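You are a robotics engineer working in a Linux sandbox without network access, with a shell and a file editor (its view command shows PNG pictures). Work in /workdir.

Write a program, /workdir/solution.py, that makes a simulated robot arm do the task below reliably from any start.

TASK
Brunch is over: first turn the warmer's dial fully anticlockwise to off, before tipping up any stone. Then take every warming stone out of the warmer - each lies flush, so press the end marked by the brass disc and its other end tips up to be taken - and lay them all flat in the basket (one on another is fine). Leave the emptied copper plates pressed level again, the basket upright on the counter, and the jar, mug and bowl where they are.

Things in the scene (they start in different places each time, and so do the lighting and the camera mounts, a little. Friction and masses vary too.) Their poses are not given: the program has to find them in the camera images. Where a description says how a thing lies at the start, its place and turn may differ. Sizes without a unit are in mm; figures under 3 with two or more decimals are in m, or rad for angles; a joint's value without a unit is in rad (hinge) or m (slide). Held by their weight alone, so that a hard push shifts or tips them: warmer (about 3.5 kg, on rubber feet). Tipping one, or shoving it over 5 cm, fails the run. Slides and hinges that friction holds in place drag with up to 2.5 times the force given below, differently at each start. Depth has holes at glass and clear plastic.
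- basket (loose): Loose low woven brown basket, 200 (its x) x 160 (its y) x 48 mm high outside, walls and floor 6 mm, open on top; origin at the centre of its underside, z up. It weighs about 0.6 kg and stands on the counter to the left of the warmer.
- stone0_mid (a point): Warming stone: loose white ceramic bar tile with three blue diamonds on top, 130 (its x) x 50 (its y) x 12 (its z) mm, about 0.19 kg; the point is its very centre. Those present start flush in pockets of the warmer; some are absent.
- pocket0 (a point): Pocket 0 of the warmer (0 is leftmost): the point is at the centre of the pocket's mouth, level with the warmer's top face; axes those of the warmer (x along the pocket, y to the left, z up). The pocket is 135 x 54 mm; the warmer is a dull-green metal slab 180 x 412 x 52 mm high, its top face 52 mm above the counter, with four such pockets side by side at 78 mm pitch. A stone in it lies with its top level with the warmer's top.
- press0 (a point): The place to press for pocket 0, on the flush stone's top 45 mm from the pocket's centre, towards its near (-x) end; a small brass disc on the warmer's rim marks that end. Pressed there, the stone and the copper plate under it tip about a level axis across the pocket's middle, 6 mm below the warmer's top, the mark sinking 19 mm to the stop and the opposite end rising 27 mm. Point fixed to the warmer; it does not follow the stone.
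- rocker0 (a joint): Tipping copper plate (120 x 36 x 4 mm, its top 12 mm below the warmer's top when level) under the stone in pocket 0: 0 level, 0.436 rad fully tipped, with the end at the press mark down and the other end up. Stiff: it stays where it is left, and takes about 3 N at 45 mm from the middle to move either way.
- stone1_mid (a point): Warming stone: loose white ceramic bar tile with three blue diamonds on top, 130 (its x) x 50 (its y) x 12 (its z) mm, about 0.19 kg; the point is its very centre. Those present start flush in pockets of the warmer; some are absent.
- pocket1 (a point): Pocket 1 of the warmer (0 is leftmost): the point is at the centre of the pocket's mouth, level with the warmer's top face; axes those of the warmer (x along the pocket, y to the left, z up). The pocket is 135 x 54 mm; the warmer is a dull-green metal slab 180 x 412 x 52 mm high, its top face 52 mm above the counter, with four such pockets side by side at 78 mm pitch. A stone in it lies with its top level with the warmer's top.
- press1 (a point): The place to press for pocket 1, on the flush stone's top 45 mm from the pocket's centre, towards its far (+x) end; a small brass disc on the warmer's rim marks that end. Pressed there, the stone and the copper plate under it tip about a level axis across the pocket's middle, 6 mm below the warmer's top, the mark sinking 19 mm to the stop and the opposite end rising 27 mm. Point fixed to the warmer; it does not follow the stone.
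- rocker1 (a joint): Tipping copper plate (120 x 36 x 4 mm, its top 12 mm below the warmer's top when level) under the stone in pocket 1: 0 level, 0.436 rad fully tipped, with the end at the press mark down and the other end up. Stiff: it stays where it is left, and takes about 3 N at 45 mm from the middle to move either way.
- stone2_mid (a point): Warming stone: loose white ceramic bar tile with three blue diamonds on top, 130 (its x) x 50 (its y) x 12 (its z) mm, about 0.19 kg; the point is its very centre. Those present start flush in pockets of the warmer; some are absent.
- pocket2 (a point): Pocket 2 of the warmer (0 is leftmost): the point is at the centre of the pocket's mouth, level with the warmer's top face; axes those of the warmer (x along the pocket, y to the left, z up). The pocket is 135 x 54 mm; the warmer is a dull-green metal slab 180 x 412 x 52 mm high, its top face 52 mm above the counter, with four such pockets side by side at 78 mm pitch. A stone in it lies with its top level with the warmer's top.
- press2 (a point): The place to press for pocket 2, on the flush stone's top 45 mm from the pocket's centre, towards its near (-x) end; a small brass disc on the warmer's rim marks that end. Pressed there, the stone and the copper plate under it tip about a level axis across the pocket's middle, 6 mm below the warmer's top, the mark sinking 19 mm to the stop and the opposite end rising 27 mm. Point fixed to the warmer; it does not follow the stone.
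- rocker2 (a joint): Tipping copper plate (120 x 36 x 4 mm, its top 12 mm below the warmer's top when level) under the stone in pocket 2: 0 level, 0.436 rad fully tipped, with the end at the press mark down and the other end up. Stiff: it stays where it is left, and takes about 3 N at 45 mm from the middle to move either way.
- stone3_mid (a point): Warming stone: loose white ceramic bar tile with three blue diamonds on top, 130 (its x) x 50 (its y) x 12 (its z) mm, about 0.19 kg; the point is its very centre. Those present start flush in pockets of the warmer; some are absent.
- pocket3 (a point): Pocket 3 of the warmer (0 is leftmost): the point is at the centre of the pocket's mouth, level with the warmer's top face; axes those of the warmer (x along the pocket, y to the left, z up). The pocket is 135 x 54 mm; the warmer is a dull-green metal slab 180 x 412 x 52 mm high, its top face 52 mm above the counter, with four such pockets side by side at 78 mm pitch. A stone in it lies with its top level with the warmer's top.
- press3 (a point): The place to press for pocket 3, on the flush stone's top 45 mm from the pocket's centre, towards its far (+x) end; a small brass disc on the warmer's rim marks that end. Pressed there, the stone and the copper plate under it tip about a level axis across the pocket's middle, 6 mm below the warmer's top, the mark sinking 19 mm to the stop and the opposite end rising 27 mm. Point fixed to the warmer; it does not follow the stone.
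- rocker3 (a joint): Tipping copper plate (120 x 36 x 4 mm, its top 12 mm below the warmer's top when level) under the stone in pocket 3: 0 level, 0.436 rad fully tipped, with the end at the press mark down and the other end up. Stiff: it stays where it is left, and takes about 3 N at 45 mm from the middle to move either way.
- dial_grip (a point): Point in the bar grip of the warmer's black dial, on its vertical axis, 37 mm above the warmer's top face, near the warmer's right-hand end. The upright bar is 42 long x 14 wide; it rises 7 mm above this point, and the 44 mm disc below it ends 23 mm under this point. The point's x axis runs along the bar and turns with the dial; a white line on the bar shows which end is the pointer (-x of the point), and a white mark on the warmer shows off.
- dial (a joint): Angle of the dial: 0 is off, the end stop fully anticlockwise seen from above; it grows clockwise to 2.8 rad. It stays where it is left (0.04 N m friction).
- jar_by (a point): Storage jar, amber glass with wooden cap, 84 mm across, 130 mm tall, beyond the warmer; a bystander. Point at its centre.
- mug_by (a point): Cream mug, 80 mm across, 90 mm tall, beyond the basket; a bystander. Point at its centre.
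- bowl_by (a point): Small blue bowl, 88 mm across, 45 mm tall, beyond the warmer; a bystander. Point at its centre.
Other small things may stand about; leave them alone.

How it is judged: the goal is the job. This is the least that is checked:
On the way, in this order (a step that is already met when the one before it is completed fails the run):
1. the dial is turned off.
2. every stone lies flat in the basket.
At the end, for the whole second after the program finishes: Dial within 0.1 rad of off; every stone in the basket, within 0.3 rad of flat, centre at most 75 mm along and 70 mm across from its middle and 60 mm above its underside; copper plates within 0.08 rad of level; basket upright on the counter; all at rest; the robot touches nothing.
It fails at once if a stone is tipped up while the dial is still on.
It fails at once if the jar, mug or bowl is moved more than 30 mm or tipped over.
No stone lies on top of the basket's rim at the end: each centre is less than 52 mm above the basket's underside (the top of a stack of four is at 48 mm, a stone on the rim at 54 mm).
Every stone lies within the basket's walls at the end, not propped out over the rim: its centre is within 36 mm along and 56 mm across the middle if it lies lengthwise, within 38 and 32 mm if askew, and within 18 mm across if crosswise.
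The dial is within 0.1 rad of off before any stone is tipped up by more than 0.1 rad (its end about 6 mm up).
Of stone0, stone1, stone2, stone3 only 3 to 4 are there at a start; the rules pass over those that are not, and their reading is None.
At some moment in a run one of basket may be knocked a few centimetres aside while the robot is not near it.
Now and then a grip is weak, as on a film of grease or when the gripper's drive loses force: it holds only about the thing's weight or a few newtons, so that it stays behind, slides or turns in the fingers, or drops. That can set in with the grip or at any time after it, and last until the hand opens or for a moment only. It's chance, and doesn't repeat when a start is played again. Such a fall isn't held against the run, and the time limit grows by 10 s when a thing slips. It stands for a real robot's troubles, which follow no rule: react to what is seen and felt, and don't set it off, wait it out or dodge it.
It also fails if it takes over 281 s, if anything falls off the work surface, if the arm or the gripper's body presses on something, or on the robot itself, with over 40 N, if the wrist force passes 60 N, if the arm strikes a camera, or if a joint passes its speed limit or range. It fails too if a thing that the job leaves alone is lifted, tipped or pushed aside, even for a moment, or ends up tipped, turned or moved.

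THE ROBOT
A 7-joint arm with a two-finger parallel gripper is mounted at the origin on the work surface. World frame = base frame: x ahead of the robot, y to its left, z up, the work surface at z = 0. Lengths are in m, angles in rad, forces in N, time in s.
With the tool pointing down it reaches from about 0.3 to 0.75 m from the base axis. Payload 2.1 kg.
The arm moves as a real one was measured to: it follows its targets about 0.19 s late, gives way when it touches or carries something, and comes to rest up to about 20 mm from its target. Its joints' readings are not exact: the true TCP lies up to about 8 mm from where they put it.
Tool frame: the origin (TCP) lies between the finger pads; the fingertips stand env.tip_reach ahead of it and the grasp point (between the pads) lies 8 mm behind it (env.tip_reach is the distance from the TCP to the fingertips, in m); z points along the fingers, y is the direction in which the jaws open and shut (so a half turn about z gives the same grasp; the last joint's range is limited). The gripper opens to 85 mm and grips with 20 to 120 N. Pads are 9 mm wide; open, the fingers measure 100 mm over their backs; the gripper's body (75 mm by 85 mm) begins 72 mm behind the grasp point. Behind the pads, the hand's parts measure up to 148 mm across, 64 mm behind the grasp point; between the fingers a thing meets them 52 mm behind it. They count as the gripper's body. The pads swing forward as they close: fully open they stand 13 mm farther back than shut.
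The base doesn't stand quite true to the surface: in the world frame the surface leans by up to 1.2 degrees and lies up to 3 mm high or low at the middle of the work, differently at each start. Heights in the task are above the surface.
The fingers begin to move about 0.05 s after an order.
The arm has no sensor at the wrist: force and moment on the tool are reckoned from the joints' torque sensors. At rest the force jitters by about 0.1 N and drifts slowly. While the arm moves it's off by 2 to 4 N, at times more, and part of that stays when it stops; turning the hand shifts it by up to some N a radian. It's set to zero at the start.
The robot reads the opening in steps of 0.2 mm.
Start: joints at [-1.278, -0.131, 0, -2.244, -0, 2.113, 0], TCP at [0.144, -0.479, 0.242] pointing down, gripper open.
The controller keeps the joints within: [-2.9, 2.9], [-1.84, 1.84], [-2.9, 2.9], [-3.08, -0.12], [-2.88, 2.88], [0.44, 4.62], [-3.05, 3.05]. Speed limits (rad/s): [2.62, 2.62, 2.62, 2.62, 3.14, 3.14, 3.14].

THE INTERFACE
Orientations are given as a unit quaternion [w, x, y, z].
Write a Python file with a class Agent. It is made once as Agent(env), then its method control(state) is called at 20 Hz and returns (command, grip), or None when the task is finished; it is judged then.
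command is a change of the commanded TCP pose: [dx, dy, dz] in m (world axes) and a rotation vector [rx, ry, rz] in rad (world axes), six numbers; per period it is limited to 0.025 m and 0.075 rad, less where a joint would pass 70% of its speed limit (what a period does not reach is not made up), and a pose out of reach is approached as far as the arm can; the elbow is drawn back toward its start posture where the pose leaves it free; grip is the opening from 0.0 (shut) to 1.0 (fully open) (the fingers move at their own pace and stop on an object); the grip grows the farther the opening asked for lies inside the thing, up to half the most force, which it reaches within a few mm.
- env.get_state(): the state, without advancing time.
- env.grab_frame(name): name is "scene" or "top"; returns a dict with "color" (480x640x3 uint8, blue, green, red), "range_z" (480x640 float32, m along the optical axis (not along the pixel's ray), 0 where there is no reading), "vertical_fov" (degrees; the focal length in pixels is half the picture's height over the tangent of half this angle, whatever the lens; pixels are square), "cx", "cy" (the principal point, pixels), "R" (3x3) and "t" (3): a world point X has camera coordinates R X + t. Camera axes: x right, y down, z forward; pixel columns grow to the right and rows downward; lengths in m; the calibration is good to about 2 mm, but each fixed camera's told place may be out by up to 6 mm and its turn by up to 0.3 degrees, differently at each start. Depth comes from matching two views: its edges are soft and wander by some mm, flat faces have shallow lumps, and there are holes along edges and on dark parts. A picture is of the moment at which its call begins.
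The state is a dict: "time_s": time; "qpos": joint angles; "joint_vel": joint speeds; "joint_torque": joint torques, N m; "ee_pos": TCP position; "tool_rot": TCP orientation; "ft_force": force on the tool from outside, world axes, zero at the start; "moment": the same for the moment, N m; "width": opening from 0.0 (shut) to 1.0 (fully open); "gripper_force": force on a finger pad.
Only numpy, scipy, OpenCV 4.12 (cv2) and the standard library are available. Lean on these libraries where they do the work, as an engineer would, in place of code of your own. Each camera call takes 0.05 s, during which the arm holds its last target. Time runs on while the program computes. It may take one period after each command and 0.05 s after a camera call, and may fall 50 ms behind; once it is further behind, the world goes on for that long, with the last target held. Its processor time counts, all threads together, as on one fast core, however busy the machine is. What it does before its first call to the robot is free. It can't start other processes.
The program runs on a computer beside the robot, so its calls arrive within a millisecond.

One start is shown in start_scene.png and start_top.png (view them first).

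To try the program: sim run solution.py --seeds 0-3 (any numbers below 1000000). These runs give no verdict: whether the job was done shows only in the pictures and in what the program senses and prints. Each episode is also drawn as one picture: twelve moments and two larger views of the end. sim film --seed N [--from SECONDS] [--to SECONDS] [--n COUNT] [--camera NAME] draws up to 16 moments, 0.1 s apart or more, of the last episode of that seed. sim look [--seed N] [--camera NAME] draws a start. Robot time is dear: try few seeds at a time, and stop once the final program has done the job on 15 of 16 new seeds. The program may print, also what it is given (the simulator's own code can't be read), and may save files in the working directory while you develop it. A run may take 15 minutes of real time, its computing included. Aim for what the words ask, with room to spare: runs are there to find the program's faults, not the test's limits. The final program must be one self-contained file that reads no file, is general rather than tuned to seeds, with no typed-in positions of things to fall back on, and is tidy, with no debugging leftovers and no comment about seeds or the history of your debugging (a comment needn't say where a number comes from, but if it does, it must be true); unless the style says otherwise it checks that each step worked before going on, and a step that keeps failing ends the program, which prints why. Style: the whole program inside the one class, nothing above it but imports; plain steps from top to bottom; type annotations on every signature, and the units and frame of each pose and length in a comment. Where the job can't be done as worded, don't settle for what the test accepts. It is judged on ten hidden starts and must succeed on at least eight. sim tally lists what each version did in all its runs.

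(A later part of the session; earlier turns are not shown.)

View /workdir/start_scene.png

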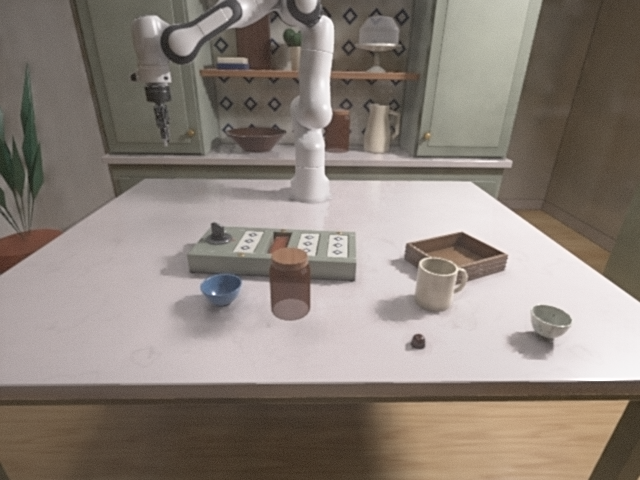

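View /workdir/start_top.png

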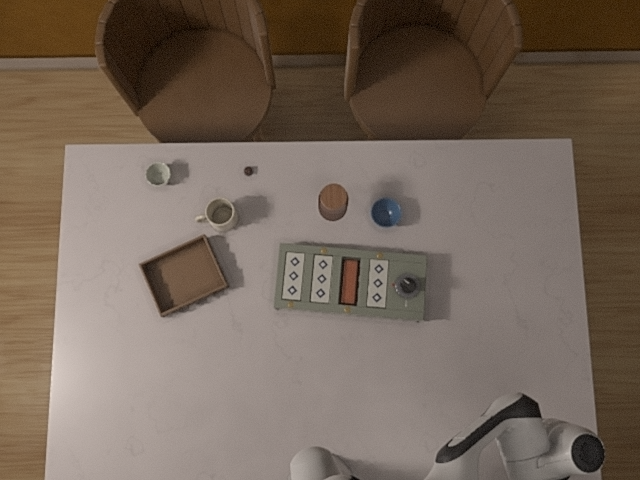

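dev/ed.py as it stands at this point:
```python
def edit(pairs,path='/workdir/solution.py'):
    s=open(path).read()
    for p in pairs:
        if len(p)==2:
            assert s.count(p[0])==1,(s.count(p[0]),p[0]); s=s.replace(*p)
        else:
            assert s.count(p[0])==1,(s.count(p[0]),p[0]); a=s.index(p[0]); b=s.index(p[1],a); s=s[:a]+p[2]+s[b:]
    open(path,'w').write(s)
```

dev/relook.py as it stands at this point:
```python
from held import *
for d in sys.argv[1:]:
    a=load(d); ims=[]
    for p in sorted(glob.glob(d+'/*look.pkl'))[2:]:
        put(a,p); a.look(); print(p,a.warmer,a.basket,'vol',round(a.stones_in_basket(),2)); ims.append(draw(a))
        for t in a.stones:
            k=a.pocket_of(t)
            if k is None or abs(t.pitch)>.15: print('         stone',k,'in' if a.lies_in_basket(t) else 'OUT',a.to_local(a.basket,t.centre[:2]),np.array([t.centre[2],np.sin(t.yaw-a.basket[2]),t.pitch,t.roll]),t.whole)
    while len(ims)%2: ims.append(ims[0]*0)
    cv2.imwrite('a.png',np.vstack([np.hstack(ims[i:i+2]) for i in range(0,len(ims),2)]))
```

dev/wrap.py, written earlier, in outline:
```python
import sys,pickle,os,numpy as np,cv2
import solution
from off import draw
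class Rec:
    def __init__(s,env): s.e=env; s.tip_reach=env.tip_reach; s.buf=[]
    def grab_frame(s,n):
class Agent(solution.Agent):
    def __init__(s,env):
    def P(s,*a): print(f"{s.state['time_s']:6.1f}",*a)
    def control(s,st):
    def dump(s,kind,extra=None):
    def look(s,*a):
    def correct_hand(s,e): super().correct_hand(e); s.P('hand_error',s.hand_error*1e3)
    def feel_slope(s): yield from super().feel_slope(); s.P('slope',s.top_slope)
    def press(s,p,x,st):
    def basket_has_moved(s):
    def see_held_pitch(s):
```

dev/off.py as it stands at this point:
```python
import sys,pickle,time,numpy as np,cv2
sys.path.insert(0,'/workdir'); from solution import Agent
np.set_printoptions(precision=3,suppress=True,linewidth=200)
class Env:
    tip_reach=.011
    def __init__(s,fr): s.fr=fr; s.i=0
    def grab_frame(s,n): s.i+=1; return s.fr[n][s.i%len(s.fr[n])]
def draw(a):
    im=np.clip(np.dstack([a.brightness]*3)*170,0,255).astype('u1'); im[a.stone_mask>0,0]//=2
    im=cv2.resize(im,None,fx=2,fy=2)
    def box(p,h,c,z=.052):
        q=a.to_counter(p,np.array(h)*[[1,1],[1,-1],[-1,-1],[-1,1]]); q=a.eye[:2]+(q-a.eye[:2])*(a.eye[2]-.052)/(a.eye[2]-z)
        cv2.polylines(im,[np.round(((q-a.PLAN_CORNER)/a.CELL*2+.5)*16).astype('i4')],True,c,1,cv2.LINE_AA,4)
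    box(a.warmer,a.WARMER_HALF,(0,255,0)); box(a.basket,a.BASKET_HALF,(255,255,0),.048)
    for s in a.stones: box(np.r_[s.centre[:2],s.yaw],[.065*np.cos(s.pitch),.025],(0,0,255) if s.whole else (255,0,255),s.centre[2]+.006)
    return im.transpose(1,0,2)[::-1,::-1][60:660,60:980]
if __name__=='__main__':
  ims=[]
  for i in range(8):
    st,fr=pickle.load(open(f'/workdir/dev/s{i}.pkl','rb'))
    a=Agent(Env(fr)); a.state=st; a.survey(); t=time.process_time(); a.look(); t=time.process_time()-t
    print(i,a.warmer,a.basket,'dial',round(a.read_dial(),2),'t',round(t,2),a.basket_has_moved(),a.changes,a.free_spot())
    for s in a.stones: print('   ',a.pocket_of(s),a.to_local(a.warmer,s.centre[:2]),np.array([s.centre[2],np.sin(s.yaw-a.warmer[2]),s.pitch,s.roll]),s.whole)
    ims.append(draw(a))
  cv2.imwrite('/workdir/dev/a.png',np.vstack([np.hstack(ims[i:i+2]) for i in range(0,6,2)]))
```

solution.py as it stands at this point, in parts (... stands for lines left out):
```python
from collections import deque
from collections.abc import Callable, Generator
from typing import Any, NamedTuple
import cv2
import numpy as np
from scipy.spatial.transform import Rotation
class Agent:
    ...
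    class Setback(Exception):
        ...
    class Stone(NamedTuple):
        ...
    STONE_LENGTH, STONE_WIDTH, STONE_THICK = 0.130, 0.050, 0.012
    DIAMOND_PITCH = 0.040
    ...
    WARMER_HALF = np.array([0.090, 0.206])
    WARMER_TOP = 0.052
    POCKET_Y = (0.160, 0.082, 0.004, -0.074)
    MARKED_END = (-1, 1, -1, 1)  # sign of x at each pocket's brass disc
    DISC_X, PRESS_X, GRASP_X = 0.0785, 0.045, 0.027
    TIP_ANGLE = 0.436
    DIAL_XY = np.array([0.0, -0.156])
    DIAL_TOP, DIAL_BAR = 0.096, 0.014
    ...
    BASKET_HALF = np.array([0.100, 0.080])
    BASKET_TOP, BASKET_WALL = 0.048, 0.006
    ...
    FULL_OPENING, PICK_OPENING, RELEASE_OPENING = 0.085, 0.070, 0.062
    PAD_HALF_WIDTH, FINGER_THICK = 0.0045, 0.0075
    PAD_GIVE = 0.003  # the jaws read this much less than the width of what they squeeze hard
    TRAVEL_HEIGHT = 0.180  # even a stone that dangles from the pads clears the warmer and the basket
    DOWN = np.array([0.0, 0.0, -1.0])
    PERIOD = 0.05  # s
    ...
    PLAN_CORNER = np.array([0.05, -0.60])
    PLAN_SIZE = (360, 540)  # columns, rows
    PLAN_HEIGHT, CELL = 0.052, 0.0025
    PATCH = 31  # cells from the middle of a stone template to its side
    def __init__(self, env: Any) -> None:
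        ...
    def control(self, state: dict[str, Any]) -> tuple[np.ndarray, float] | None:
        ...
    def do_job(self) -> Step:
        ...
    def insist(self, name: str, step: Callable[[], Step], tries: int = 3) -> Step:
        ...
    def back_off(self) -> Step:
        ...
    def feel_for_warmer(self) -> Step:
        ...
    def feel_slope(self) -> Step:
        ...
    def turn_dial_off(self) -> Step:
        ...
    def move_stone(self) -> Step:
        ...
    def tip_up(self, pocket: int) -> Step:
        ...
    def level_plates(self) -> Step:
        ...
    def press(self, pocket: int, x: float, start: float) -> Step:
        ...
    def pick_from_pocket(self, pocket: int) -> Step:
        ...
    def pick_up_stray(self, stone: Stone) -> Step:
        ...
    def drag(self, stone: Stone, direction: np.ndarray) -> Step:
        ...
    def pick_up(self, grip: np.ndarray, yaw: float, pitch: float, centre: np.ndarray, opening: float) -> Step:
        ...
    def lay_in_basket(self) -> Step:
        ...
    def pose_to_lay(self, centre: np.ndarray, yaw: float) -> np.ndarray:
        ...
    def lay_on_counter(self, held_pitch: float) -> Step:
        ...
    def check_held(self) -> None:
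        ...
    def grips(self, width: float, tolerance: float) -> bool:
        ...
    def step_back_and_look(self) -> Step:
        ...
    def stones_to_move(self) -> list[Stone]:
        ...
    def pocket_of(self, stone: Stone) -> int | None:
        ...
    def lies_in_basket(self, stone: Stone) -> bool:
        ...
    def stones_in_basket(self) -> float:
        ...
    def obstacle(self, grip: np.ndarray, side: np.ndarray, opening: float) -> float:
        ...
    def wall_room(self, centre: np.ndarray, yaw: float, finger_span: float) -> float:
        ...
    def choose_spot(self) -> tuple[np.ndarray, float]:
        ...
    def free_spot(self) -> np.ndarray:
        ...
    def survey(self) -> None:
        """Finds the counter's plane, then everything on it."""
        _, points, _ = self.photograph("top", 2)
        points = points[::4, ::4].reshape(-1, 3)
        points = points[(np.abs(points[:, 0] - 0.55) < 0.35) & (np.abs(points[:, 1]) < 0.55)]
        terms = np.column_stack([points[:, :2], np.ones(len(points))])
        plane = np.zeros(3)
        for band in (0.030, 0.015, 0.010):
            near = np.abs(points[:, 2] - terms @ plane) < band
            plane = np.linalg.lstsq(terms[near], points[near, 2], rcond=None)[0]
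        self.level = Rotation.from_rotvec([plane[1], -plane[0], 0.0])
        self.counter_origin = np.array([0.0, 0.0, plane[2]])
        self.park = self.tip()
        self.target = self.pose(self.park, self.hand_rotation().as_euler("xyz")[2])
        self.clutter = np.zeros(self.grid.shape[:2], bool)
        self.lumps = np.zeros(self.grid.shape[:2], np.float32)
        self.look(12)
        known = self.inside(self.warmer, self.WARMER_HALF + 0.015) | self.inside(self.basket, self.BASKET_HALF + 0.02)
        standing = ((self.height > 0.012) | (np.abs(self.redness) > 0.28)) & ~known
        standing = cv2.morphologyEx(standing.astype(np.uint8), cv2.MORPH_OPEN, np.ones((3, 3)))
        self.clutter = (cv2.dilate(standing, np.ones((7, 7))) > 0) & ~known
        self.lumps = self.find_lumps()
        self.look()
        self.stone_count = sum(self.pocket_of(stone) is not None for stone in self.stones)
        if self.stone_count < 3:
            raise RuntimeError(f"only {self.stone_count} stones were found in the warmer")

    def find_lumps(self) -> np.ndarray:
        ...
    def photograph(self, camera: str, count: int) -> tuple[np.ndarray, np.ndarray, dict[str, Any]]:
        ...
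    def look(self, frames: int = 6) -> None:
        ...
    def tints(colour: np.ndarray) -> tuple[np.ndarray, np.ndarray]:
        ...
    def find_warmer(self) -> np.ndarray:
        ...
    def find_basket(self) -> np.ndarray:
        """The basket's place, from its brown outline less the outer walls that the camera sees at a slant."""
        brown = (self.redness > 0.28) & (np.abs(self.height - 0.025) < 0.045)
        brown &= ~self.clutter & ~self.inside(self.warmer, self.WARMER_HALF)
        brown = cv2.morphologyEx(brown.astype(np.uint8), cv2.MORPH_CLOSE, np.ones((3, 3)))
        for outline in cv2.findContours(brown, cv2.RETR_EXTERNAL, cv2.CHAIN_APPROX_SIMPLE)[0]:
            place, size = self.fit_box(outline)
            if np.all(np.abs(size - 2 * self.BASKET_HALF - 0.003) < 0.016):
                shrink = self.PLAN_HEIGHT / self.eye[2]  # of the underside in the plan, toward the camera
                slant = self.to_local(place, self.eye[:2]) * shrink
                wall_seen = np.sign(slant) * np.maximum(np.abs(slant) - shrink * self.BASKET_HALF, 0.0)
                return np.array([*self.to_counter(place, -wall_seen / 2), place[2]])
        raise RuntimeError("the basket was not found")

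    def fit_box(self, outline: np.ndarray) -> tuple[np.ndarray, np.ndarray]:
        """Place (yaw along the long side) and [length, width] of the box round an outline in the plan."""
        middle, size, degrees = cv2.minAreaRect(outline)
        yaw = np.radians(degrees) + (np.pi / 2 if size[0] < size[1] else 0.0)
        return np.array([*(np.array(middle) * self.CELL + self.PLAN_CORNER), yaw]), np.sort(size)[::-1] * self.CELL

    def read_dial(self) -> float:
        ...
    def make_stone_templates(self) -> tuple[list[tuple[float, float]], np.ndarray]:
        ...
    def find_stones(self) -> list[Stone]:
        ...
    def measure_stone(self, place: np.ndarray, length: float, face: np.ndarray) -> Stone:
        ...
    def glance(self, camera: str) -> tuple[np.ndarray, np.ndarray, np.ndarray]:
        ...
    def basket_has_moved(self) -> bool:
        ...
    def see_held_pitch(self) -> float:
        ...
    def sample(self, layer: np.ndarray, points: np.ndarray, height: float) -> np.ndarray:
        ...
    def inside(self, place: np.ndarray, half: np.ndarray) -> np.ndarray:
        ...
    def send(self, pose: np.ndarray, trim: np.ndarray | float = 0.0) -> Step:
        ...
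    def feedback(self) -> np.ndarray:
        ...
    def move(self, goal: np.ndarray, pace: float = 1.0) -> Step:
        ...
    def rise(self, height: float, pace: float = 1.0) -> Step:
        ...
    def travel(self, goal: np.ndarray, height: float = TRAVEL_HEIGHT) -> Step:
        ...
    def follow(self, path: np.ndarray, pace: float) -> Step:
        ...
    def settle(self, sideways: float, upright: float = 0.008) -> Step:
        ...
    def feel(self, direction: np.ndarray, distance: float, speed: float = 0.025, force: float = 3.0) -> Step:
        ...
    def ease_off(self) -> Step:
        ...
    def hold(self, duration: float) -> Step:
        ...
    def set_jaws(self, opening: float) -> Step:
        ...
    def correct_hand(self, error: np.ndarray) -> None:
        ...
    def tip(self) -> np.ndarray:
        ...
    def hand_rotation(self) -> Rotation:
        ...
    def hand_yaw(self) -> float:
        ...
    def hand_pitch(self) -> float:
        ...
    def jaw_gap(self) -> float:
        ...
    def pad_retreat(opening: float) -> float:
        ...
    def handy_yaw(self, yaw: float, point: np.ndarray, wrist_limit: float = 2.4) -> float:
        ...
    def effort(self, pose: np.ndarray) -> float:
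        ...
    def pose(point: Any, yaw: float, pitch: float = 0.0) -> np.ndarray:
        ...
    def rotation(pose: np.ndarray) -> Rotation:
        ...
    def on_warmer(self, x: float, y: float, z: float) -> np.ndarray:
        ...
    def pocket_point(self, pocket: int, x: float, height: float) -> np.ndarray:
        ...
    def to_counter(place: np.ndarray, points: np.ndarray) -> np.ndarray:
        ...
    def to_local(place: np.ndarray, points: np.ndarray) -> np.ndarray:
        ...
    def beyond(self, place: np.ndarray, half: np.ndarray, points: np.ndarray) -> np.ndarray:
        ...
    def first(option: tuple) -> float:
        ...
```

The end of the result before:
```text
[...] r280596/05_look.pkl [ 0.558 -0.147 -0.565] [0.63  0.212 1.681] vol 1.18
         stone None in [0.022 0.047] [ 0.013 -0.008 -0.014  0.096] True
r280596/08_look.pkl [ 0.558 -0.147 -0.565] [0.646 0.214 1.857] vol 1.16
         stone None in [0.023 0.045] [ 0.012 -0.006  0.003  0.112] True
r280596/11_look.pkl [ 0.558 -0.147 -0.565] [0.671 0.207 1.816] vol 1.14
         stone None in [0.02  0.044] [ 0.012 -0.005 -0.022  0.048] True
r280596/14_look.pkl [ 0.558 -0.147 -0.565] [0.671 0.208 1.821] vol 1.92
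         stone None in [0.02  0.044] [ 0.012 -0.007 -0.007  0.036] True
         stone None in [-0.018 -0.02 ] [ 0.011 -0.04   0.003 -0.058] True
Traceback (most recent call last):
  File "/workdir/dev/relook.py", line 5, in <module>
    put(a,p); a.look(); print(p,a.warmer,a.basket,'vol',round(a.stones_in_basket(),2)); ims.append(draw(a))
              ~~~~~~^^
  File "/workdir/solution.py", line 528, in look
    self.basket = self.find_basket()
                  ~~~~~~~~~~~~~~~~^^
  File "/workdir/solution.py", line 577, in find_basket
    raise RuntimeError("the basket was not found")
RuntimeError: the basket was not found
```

```bash
cd /workdir/dev; python3 - <<'E'
from ed import edit
edit([
("        brown &= ~self.clutter & ~self.inside(self.warmer, self.WARMER_HALF)\n","    def fit_box",'''        brown &= ~self.brown_clutter & ~self.inside(self.warmer, self.WARMER_HALF)
        brown = cv2.morphologyEx(brown.astype(np.uint8), cv2.MORPH_OPEN, np.ones((3, 3)))
        pieces = cv2.findContours(brown, cv2.RETR_EXTERNAL, cv2.CHAIN_APPROX_SIMPLE)[0]
        # A fallen stone may cut the brown in two, so failing one piece of the right size, all are taken together.
        for outline in (*pieces, np.concatenate(pieces)) if pieces else ():
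            place, size = self.fit_box(outline)
            if np.all(np.abs(size - 2 * self.BASKET_HALF) < 0.020):
                shrink = self.PLAN_HEIGHT / self.eye[2]  # of the underside in the plan, toward the camera
                slant = self.to_local(place, self.eye[:2]) * shrink
                wall_seen = np.sign(slant) * np.maximum(np.abs(slant) - shrink * self.BASKET_HALF, 0.0)
                return np.array([*self.to_counter(place, -wall_seen / 2), place[2]])
        raise RuntimeError("the basket was not found")

'''),
("        self.clutter = np.zeros(self.grid.shape[:2], bool)\n","        self.clutter = self.brown_clutter = np.zeros(self.grid.shape[:2], bool)\n"),
("        self.lumps = self.find_lumps()\n","        self.brown_clutter = (cv2.dilate(self.redness, np.ones((3, 3))) > 0.28) & ~known\n        self.lumps = self.find_lumps()\n"),
])
E
python3 relook.py r280596 | tail -12; python3 off.py | grep dial
cat > fault.py <<'E'
# development only: provokes drops and swings to exercise the recovery steps
import sys; sys.path[:0]=['/workdir','/workdir/dev']
import wrap, numpy as np
class Agent(wrap.Agent):
    PLAN=[]
    def __init__(s,env): super().__init__(env); s.plan=list(s.PLAN); s.f=None
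    def pick_from_pocket(s,p):
        s.f=None; s.next=s.plan.pop(0) if s.plan else None; s.t0=None; s.inpocket=True
        yield from super().pick_from_pocket(p)
    def grips(s,w,t):
        r=super().grips(w,t)
        if w>.03 and getattr(s,'inpocket',0): s.f=s.next; s.inpocket=False
        return r
    def control(s,st):
        r=super().control(st)
        if r is None or not s.f: return r
        kind,where,val,dur=s.f; p=s.tip()
        if s.t0 is None:
            d=np.linalg.norm(p[:2]-s.basket[:2])
            if (where=='z' and p[2]>val) or (where=='d' and d<val) or (where=='low' and d<.06 and p[2]<val): s.t0=st['time_s']; s.P('FAULT',s.f,p)
        if s.t0 is not None:
            if st['time_s']-s.t0<dur and s.opening==0: return r[0],kind/85
            s.f=None
        return r
E
cat > f1.py <<'E'
import sys; sys.path[:0]=['/workdir','/workdir/dev']
import fault
class Agent(fault.Agent):
    PLAN=[(49.7,'z',.10,1.0),(60,'d',.16,.5),(60,'z',.12,.5),(60,'low',.13,.5)]
E
cd ..; time sim run dev/f1.py --seeds 5,1
```

```text
         stone None in [0.022 0.05 ] [0.013 0.014 0.003 0.131] True
r280596/11_look.pkl [ 0.558 -0.147 -0.565] [0.675 0.207 1.768] vol 1.12
         stone None in [0.018 0.049] [ 0.012  0.043 -0.019  0.047] True
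r280596/14_look.pkl [ 0.558 -0.147 -0.565] [0.676 0.207 1.768] vol 1.9
         stone None in [0.018 0.049] [ 0.012  0.045 -0.008  0.039] True
         stone None in [-0.016 -0.017] [ 0.011  0.013  0.003 -0.058] True
r280596/17_look.pkl [ 0.558 -0.147 -0.564] [0.686 0.213 1.768] vol 2.84
         stone None in [0.011 0.045] [ 0.024 -0.033 -0.049 -0.034] True
         stone None in [-0.022 -0.011] [ 0.012 -0.024 -0.006  0.005] True
r280596/18_look.pkl [ 0.558 -0.147 -0.566] [0.686 0.213 1.768] vol 2.86
         stone None in [0.011 0.045] [ 0.024 -0.031 -0.038 -0.082] True
         stone None in [-0.022 -0.011] [ 0.011 -0.029 -0.026  0.005] True
0 [ 0.486 -0.107 -0.455] [0.518 0.39  1.571] dial 1.86 t 0.6 False [0, 0] [0.335 0.133 0.   ]
1 [ 0.598 -0.142  0.268] [0.52  0.411 1.544] dial 2.52 t 0.61 False [0, 0] [ 0.26 -0.25  0.  ]
2 [ 0.54  -0.203 -0.555] [0.35  0.394 0.091] dial 1.92 t 0.6 False [0, 0] [ 0.357 -0.05   0.   ]
3 [ 0.512 -0.232  0.033] [0.379 0.46  1.784] dial 2.16 t 0.59 False [0, 0] [ 0.26 -0.25  0.  ]
4 [ 0.57  -0.038 -0.176] [0.447 0.337 2.723] dial 2.4 t 0.66 False [0, 0] [ 0.26 -0.25  0.  ]
5 [ 0.558 -0.147 -0.565] [0.571 0.227 1.67 ] dial 1.86 t 0.58 False [0, 0] [ 0.36  -0.035  0.   ]
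6 [ 0.479 -0.069  0.017] [0.353 0.359 2.09 ] dial 2.06 t 0.56 False [0, 0] [ 0.26 -0.25  0.  ]
7 [ 0.638 -0.111 -0.033] [0.338 0.289 1.853] dial 1.74 t 0.54 False [0, 0] [ 0.26 -0.25  0.  ]
seed 5: ran (162.29 s, 0.89 s of it while the program computed)
  peaks (forces smoothed over 0.04 s; joint_speed as a share of its limit): {'wrist_N': 22.8, 'joint_speed': 0.65}
  printed:
    /workdir/dev/r280596
       0.0 LOOK 1 w [ 0.558 -0.147 -0.565] b [0.571 0.227 1.67 ] dial 1.86 vol 0.0 berr [0. 0.]
       5.9 hand_error [0.    0.    3.378]
       9.3 hand_error [ 1.761 -1.116  3.378]
      12.9 hand_error [ 0.544 -3.037  3.378]
      24.2 LOOK 2 w [ 0.558 -0.147 -0.566] b [0.631 0.212 1.681] dial 0.12 vol 0.0 berr [0. 0.]
      29.7 slope -0.00032647037408160156
      33.6 press 0 -0.045 21.3
      38.0 FAULT (49.7, 'z', 0.1, 1.0) [ 0.668 -0.03   0.104]
      40.0 held pitch 1.113 gap 0.0475 F 65.6
    Setback at 45 s in moving a stone: the stone hung at 1.37 rad in the fingers and was laid on the counter
      48.8 LOOK 4 w [ 0.558 -0.147 -0.564] b [0.631 0.212 1.681] dial 0.12 vol 0.0 berr [0. 0.]
             stone None OUT [-0.08   0.213] [ 0.004  0.03   0.015 -0.011] True
      58.6 held pitch -0.021 gap 0.0463 F 65.2
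      67.3 LOOK 7 w [ 0.558 -0.147 -0.564] b [0.631 0.212 1.681] dial 0.12 vol 0.8 berr [0. 0.]
             stone None in [0.001 0.002] [ 0.011 -0.007 -0.007 -0.042] True
      74.0 press 1 0.045 21.8
      79.9 FAULT (60, 'd', 0.16, 0.5) [0.623 0.059 0.17 ]
    Setback at 81 s in moving a stone: the stone is not in the jaws, which are 24 mm apart
      83.7 LOOK 8 w [ 0.558 -0.147 -0.565] b [0.631 0.214 1.681] dial 0.14 vol 3.38 berr [-0.001  0.001]
             stone None OUT [-0.038  0.029] [ 0.038 -0.047 -0.216 -0.229] True
      96.0 LOOK 9 w [ 0.558 -0.147 -0.565] b [0.631 0.214 1.681] dial 0.12 vol 0.94 berr [-0.001  0.001]
             stone None in [-0.     0.002] [ 0.012 -0.002  0.019 -0.064] True
      99.5 held pitch -0.002 gap 0.0466 F 64.1
     107.8 LOOK 12 w [ 0.558 -0.147 -0.565] b [0.631 0.214 1.681] dial 0.12 vol 1.78 berr [-0.001  0.001]
             stone None in [0.001 0.001] [ 0.023 -0.006  0.001 -0.035] True
     113.8 press 3 0.045 22.0
     118.6 FAULT (60, 'z', 0.12, 0.5) [ 0.495 -0.197  0.122]
    Setback at 119 s in moving a stone: the stone is not in the jaws, which are 60 mm apart
     120.8 LOOK 13 w [ 0.558 -0.147 -0.563] b [0.631 0.213 1.678] dial 0.12 vol 1.75 berr [-0.002  0.001]
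             stone None in [0.001 0.001] [ 0.022 -0.002  0.    -0.039] True
             stone 3 OUT [-0.411  0.154] [0.044 0.774 0.364 0.059] True
     126.8 press 3 0.045 19.8
     133.7 held pitch -0.078 gap 0.046 F 63.1
     134.6 FAULT (60, 'low', 0.13, 0.5) [0.623 0.238 0.125]
    Setback at 136 s in moving a stone: the stone is not in the jaws, which are 0 mm apart
     139.8 LOOK 16 w [ 0.558 -0.147 -0.564] b [0.631 0.214 1.679] dial 0.12 vol 3.09 berr [-0.002  0.001]
             stone None in [-0.001  0.014] [ 0.035 -0.064  0.053 -0.063] True
     146.6 press 0 0.045 12.6
     150.8 press 1 -0.045 12.7
     154.8 press 2 0.045 12.5
     158.6 press 3 -0.045 12.5
     160.4 LOOK 17 w [ 0.558 -0.147 -0.566] b [0.631 0.214 1.681] dial 0.14 vol 3.11 berr [-0.002  0.001]
             stone None in [-0.001  0.014] [ 0.035 -0.068  0.041 -0.127] True
    Done at 160 s
seed 1: ran (157.07 s, 0.77 s of it while the program computed)
  peaks (forces smoothed over 0.04 s; joint_speed as a share of its limit): {'wrist_N': 20.54, 'joint_speed': 0.59}
  printed:
    /workdir/dev/r461058
       0.0 LOOK 1 w [ 0.598 -0.142  0.268] b [0.52  0.411 1.543] dial 2.52 vol 0.0 berr [0. 0.]
       6.1 hand_error [ 0.     0.    10.655]
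       9.4 hand_error [-2.658 -0.73  10.655]
      12.8 hand_error [  1.984 -17.634  10.655]
      24.9 LOOK 2 w [ 0.598 -0.142  0.268] b [0.52  0.411 1.544] dial 0.04 vol 0.0 berr [0. 0.]
      30.3 slope -0.0081722233591145
      34.3 press 0 -0.045 22.9
      38.6 FAULT (49.7, 'z', 0.1, 1.0) [0.582 0.017 0.101]
    Setback at 41 s in moving a stone: the stone is not in the jaws, which are 0 mm apart
      44.7 LOOK 3 w [ 0.598 -0.143  0.267] b [0.493 0.377 1.541] dial 0.08 vol 0.03 berr [0. 0.]
             stone None OUT [-0.202 -0.071] [ 0.005  0.977  0.01  -0.014] True
      56.7 held pitch -0.017 gap 0.0461 F 65.2
      65.6 LOOK 6 w [ 0.598 -0.143  0.267] b [0.493 0.377 1.54 ] dial 0.08 vol 0.93 berr [0. 0.]
             stone None in [-0.003  0.004] [ 0.012  0.03  -0.011 -0.064] True
      72.3 press 1 0.045 21.2
      78.5 FAULT (60, 'd', 0.16, 0.5) [0.54  0.244 0.171]
    Setback at 79 s in moving a stone: the stone is not in the jaws, which are 60 mm apart
      82.2 LOOK 7 w [ 0.598 -0.143  0.267] b [0.493 0.377 1.539] dial 0.08 vol 2.12 berr [-0.003 -0.002]
             stone None in [ 0.005 -0.004] [ 0.024  0.066 -0.007 -0.067] True
      87.9 press 2 -0.045 22.4
      92.5 FAULT (60, 'z', 0.12, 0.5) [ 0.623 -0.133  0.125]
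    Setback at 93 s in moving a stone: the stone is not in the jaws, which are 60 mm apart
      95.1 LOOK 8 w [ 0.598 -0.143  0.267] b [0.493 0.377 1.539] dial 0.08 vol 2.08 berr [-0.003 -0.002]
             stone None in [ 0.005 -0.004] [ 0.023  0.064 -0.021 -0.034] True
             stone 2 OUT [-0.513 -0.115] [ 0.043 -0.958  0.351 -0.074] True
     101.0 press 2 -0.045 21.0
     108.0 held pitch 0.037 gap 0.0463 F 63.5
     108.9 FAULT (60, 'low', 0.13, 0.5) [0.496 0.407 0.125]
    Setback at 110 s in moving a stone: the stone is not in the jaws, which are 0 mm apart
     114.2 LOOK 11 w [ 0.598 -0.143  0.266] b [0.495 0.377 1.552] dial 0.06 vol 3.3 berr [-0.003 -0.002]
             stone None in [-0.     0.008] [ 0.035 -0.086  0.005 -0.092] True
     120.6 press 3 0.045 21.8
     127.7 held pitch -0.06 gap 0.0461 F 63.3
     135.5 LOOK 14 w [ 0.598 -0.143  0.267] b [0.494 0.377 1.544] dial 0.06 vol 4.51 berr [-0.003 -0.002]
             stone None in [0.005 0.002] [ 0.047  0.025 -0.011  0.027] True
     142.1 press 0 0.045 12.6
     145.7 press 1 -0.045 12.6
     149.8 press 2 0.045 12.4
     153.3 press 3 -0.045 12.4
     155.3 LOOK 15 w [ 0.598 -0.143  0.267] b [0.494 0.377 1.545] dial 0.06 vol 4.49 berr [-0.002  0.001]
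             stone None in [0.005 0.002] [ 0.047  0.023 -0.018 -0.017] True
    Done at 155 s
seed 1 drawn, picture: /workdir/pics/film_16_1.png
seed 5 drawn, picture: /workdir/pics/film_16_5.png
2 run

real	4m9.800s
user	0m0.044s
sys	0m0.000s
```

```bash
cd /workdir/dev; python3 -c "
import cv2,numpy as np
L=['r280596/04','r280596/08','r280596/13','r280596/17','r461058/03','r461058/15']
I=[cv2.imread(p+'.jpg')[60:560,60:900] for p in L]
cv2.imwrite('a.png',np.vstack([np.hstack(I[i:i+2]) for i in (0,2,4)]))"; cd ..; sim film --seed 5 --from 38 --to 45.5 --n 16 --camera scene
```

View /workdir/dev/a.png

View /workdir/pics/film_16_5.png

```text
picture: /workdir/pics/part_1_5.png
```

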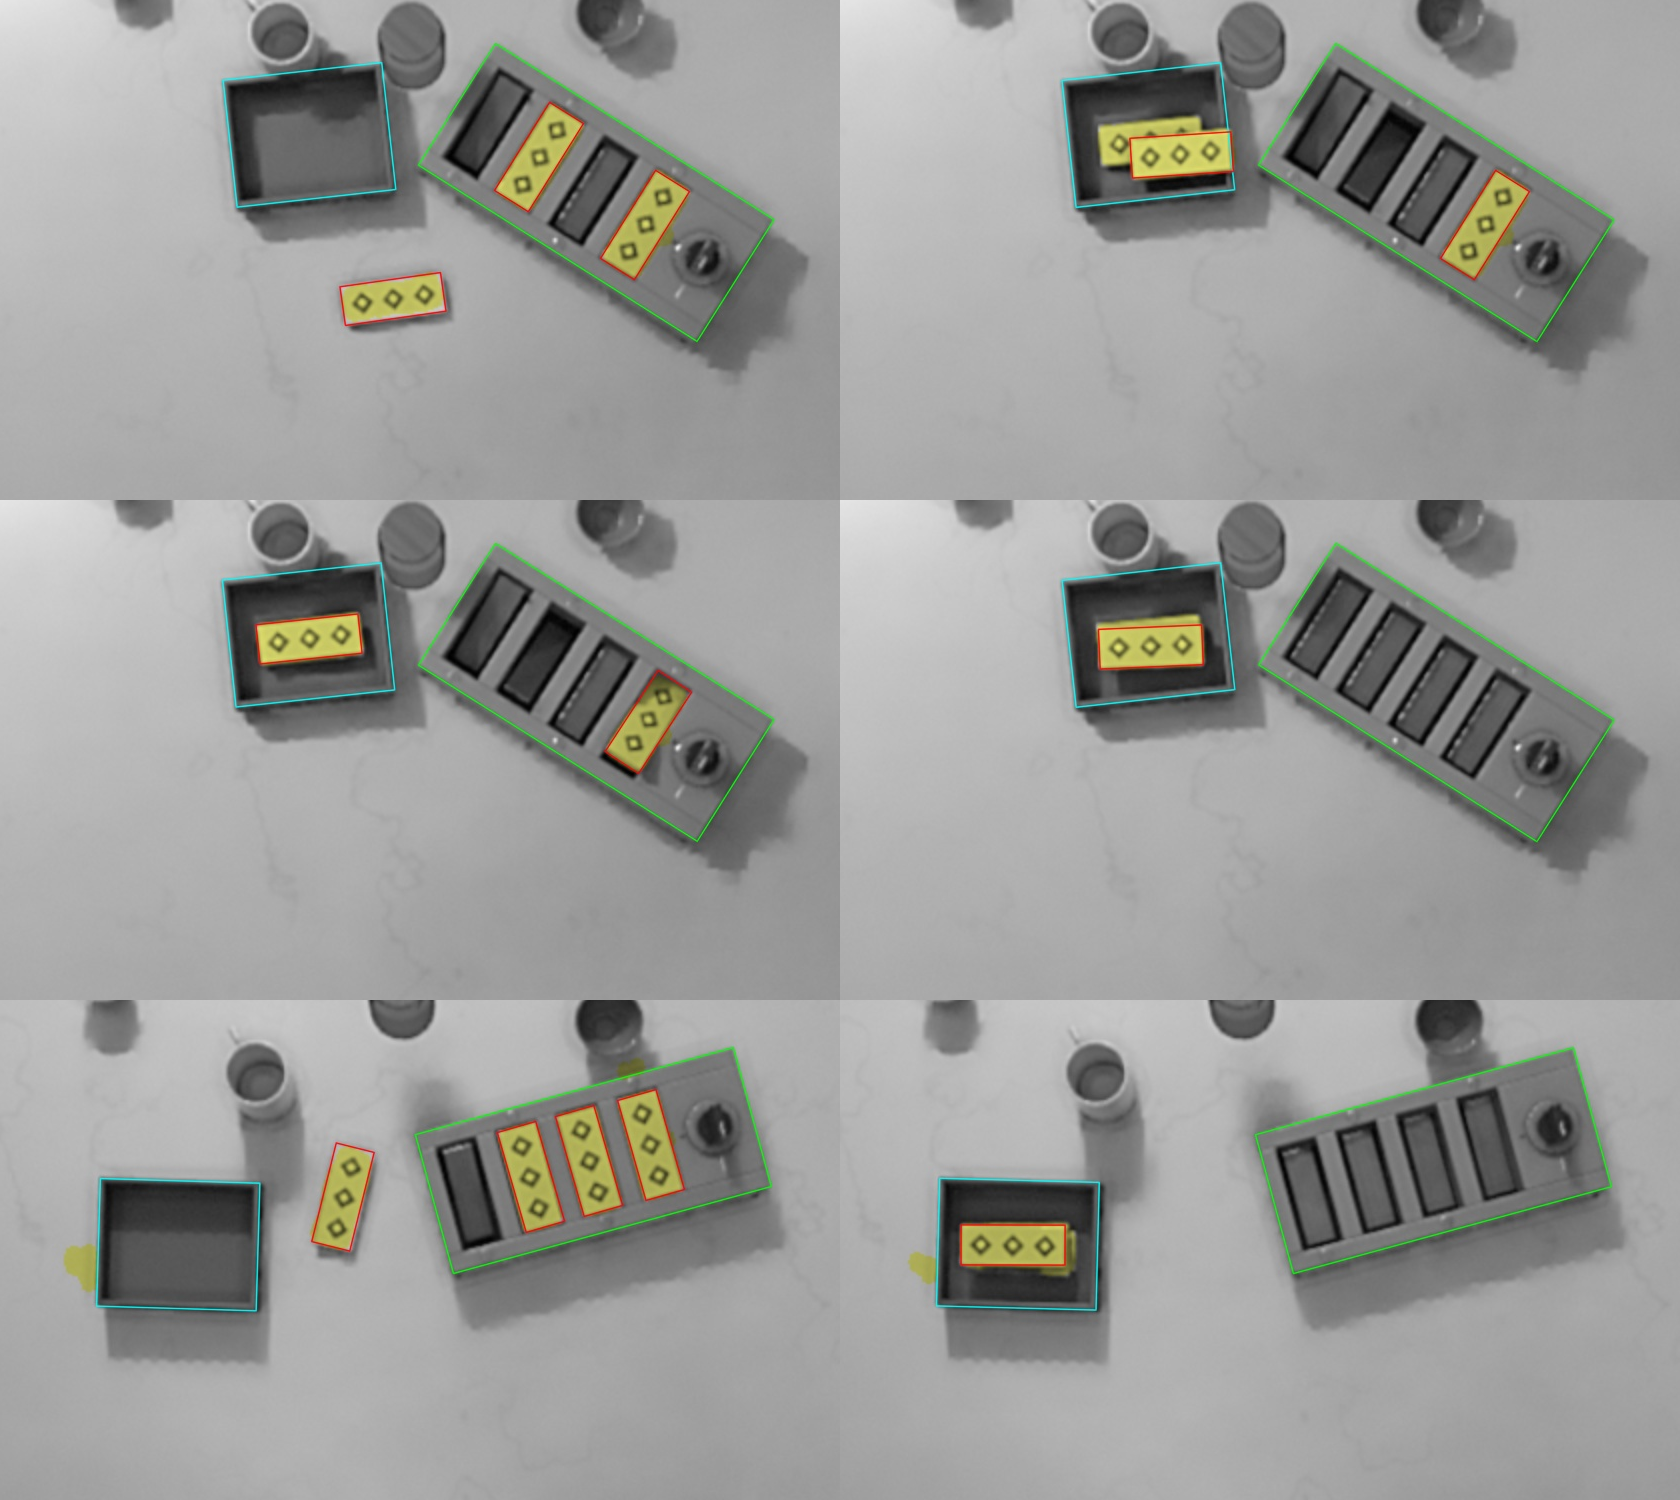

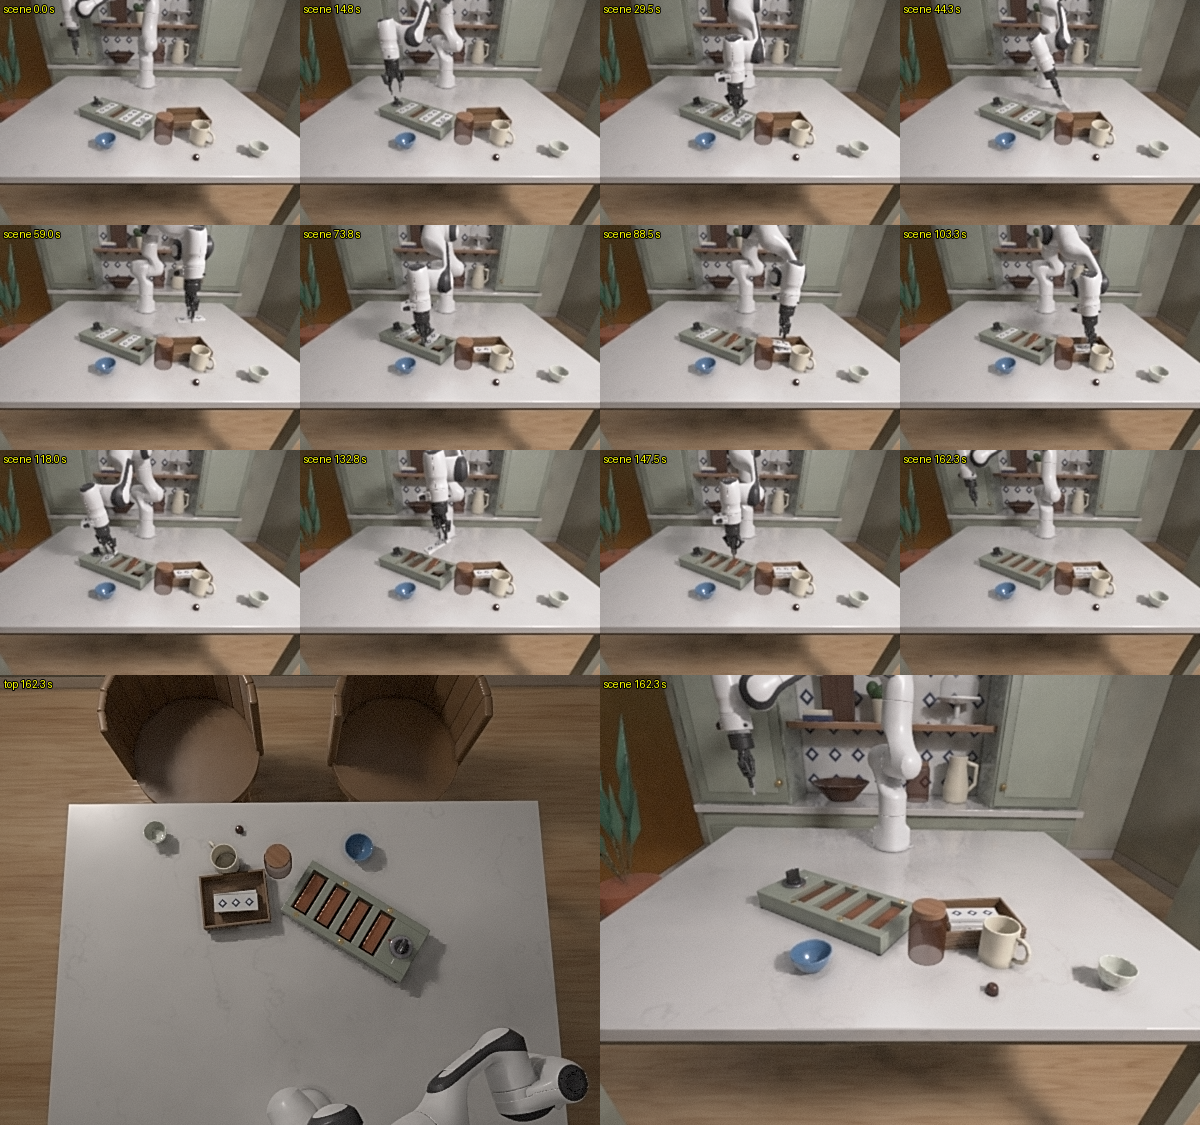

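```bash
cd /workdir/dev; python3 - <<'E'
import pickle,numpy as np,glob
from scipy.spatial.transform import Rotation as R
for d in sorted(glob.glob('r[0-9]*')):
    f=open(d+'/log.pkl','rb'); L=[]
    while True:
        try: L.append(pickle.load(f))
        except EOFError: break
    L=[l for l in L if l[0]['time_s']<30 and l[0]['gripper_force']>30]
    off=L[-1][2][5]-.12; print(d)
    for st,tip,tg,op in L[-22::2]:
        y=R.from_quat(np.roll(st['tool_rot'],-1)).as_euler('xyz')[2]
        print(f"  tgt {tg[5]-off:.3f} yaw {(y-off+1.57)%np.pi-1.57:.3f} t7 {st['joint_torque'][6]:.2f} g {st['gripper_force']:.1f} w {st['width']*85:.1f}")
E
```

```text
r202126
  tgt -0.131 yaw -0.365 t7 -0.34 g 59.4 w 11.0
  tgt -0.040 yaw -0.274 t7 -0.32 g 59.5 w 11.0
  tgt 0.046 yaw -0.183 t7 -0.34 g 59.5 w 11.0
  tgt 0.102 yaw -0.092 t7 -0.30 g 59.6 w 11.0
  tgt 0.119 yaw -0.009 t7 -0.14 g 59.6 w 11.0
  tgt 0.120 yaw 0.053 t7 -0.04 g 59.6 w 11.0
  tgt 0.120 yaw 0.080 t7 -0.43 g 60.8 w 11.0
  tgt 0.120 yaw 0.089 t7 -0.61 g 61.4 w 11.0
  tgt 0.120 yaw 0.091 t7 -0.61 g 61.5 w 11.0
  tgt 0.120 yaw 0.092 t7 -0.61 g 61.6 w 11.0
  tgt 0.120 yaw 0.092 t7 -0.62 g 61.6 w 11.0
r212819
  tgt -0.122 yaw -0.373 t7 -0.34 g 60.2 w 11.0
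  tgt -0.031 yaw -0.282 t7 -0.36 g 60.2 w 11.0
  tgt 0.053 yaw -0.191 t7 -0.32 g 60.2 w 11.0
  tgt 0.106 yaw -0.101 t7 -0.25 g 60.2 w 11.0
  tgt 0.119 yaw -0.018 t7 -0.12 g 60.1 w 11.0
  tgt 0.120 yaw 0.040 t7 -0.06 g 60.1 w 11.0
  tgt 0.120 yaw 0.067 t7 -0.37 g 61.0 w 11.0
  tgt 0.120 yaw 0.075 t7 -0.52 g 61.5 w 11.0
  tgt 0.120 yaw 0.079 t7 -0.60 g 61.7 w 11.0
  tgt 0.120 yaw 0.080 t7 -0.59 g 61.8 w 11.0
  tgt 0.120 yaw 0.081 t7 -0.66 g 61.9 w 11.0
r280596
  tgt -0.131 yaw -0.387 t7 -0.56 g 59.9 w 11.0
  tgt -0.040 yaw -0.296 t7 -0.42 g 59.9 w 11.0
  tgt 0.046 yaw -0.205 t7 -0.39 g 59.9 w 11.0
  tgt 0.102 yaw -0.114 t7 -0.29 g 59.9 w 11.0
  tgt 0.119 yaw -0.030 t7 -0.30 g 59.9 w 11.0
  tgt 0.120 yaw 0.031 t7 -0.30 g 59.8 w 11.0
  tgt 0.120 yaw 0.063 t7 -0.35 g 60.0 w 11.0
  tgt 0.120 yaw 0.075 t7 -0.46 g 60.5 w 11.0
  tgt 0.120 yaw 0.079 t7 -0.60 g 60.7 w 11.0
  tgt 0.120 yaw 0.080 t7 -0.60 g 60.8 w 11.0
  tgt 0.120 yaw 0.081 t7 -0.62 g 60.8 w 11.0
r461058
  tgt -0.109 yaw -0.359 t7 0.04 g 61.7 w 11.2
  tgt -0.018 yaw -0.268 t7 0.01 g 61.7 w 11.2
  tgt 0.065 yaw -0.177 t7 0.09 g 61.7 w 11.2
  tgt 0.111 yaw -0.087 t7 0.21 g 61.7 w 11.2
  tgt 0.120 yaw -0.007 t7 0.33 g 61.8 w 11.2
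  tgt 0.120 yaw 0.044 t7 0.04 g 62.0 w 11.2
  tgt 0.120 yaw 0.063 t7 -0.22 g 62.7 w 11.2
  tgt 0.120 yaw 0.069 t7 -0.31 g 63.0 w 11.2
  tgt 0.120 yaw 0.072 t7 -0.39 g 63.2 w 11.2
  tgt 0.120 yaw 0.073 t7 -0.38 g 63.3 w 11.2
  tgt 0.120 yaw 0.074 t7 -0.38 g 63.4 w 11.2
r72257
  tgt -0.120 yaw -0.381 t7 -0.51 g 60.2 w 11.5
  tgt -0.029 yaw -0.290 t7 -0.54 g 60.3 w 11.5
  tgt 0.055 yaw -0.199 t7 -0.58 g 60.3 w 11.5
  tgt 0.106 yaw -0.108 t7 -0.49 g 60.3 w 11.5
  tgt 0.120 yaw -0.026 t7 -0.43 g 60.2 w 11.5
  tgt 0.120 yaw 0.031 t7 -0.39 g 60.2 w 11.5
  tgt 0.120 yaw 0.061 t7 -0.42 g 60.2 w 11.5
  tgt 0.120 yaw 0.073 t7 -0.61 g 60.6 w 11.5
  tgt 0.120 yaw 0.076 t7 -0.68 g 60.8 w 11.5
  tgt 0.120 yaw 0.078 t7 -0.68 g 60.9 w 11.5
  tgt 0.120 yaw 0.078 t7 -0.72 g 60.9 w 11.5
```

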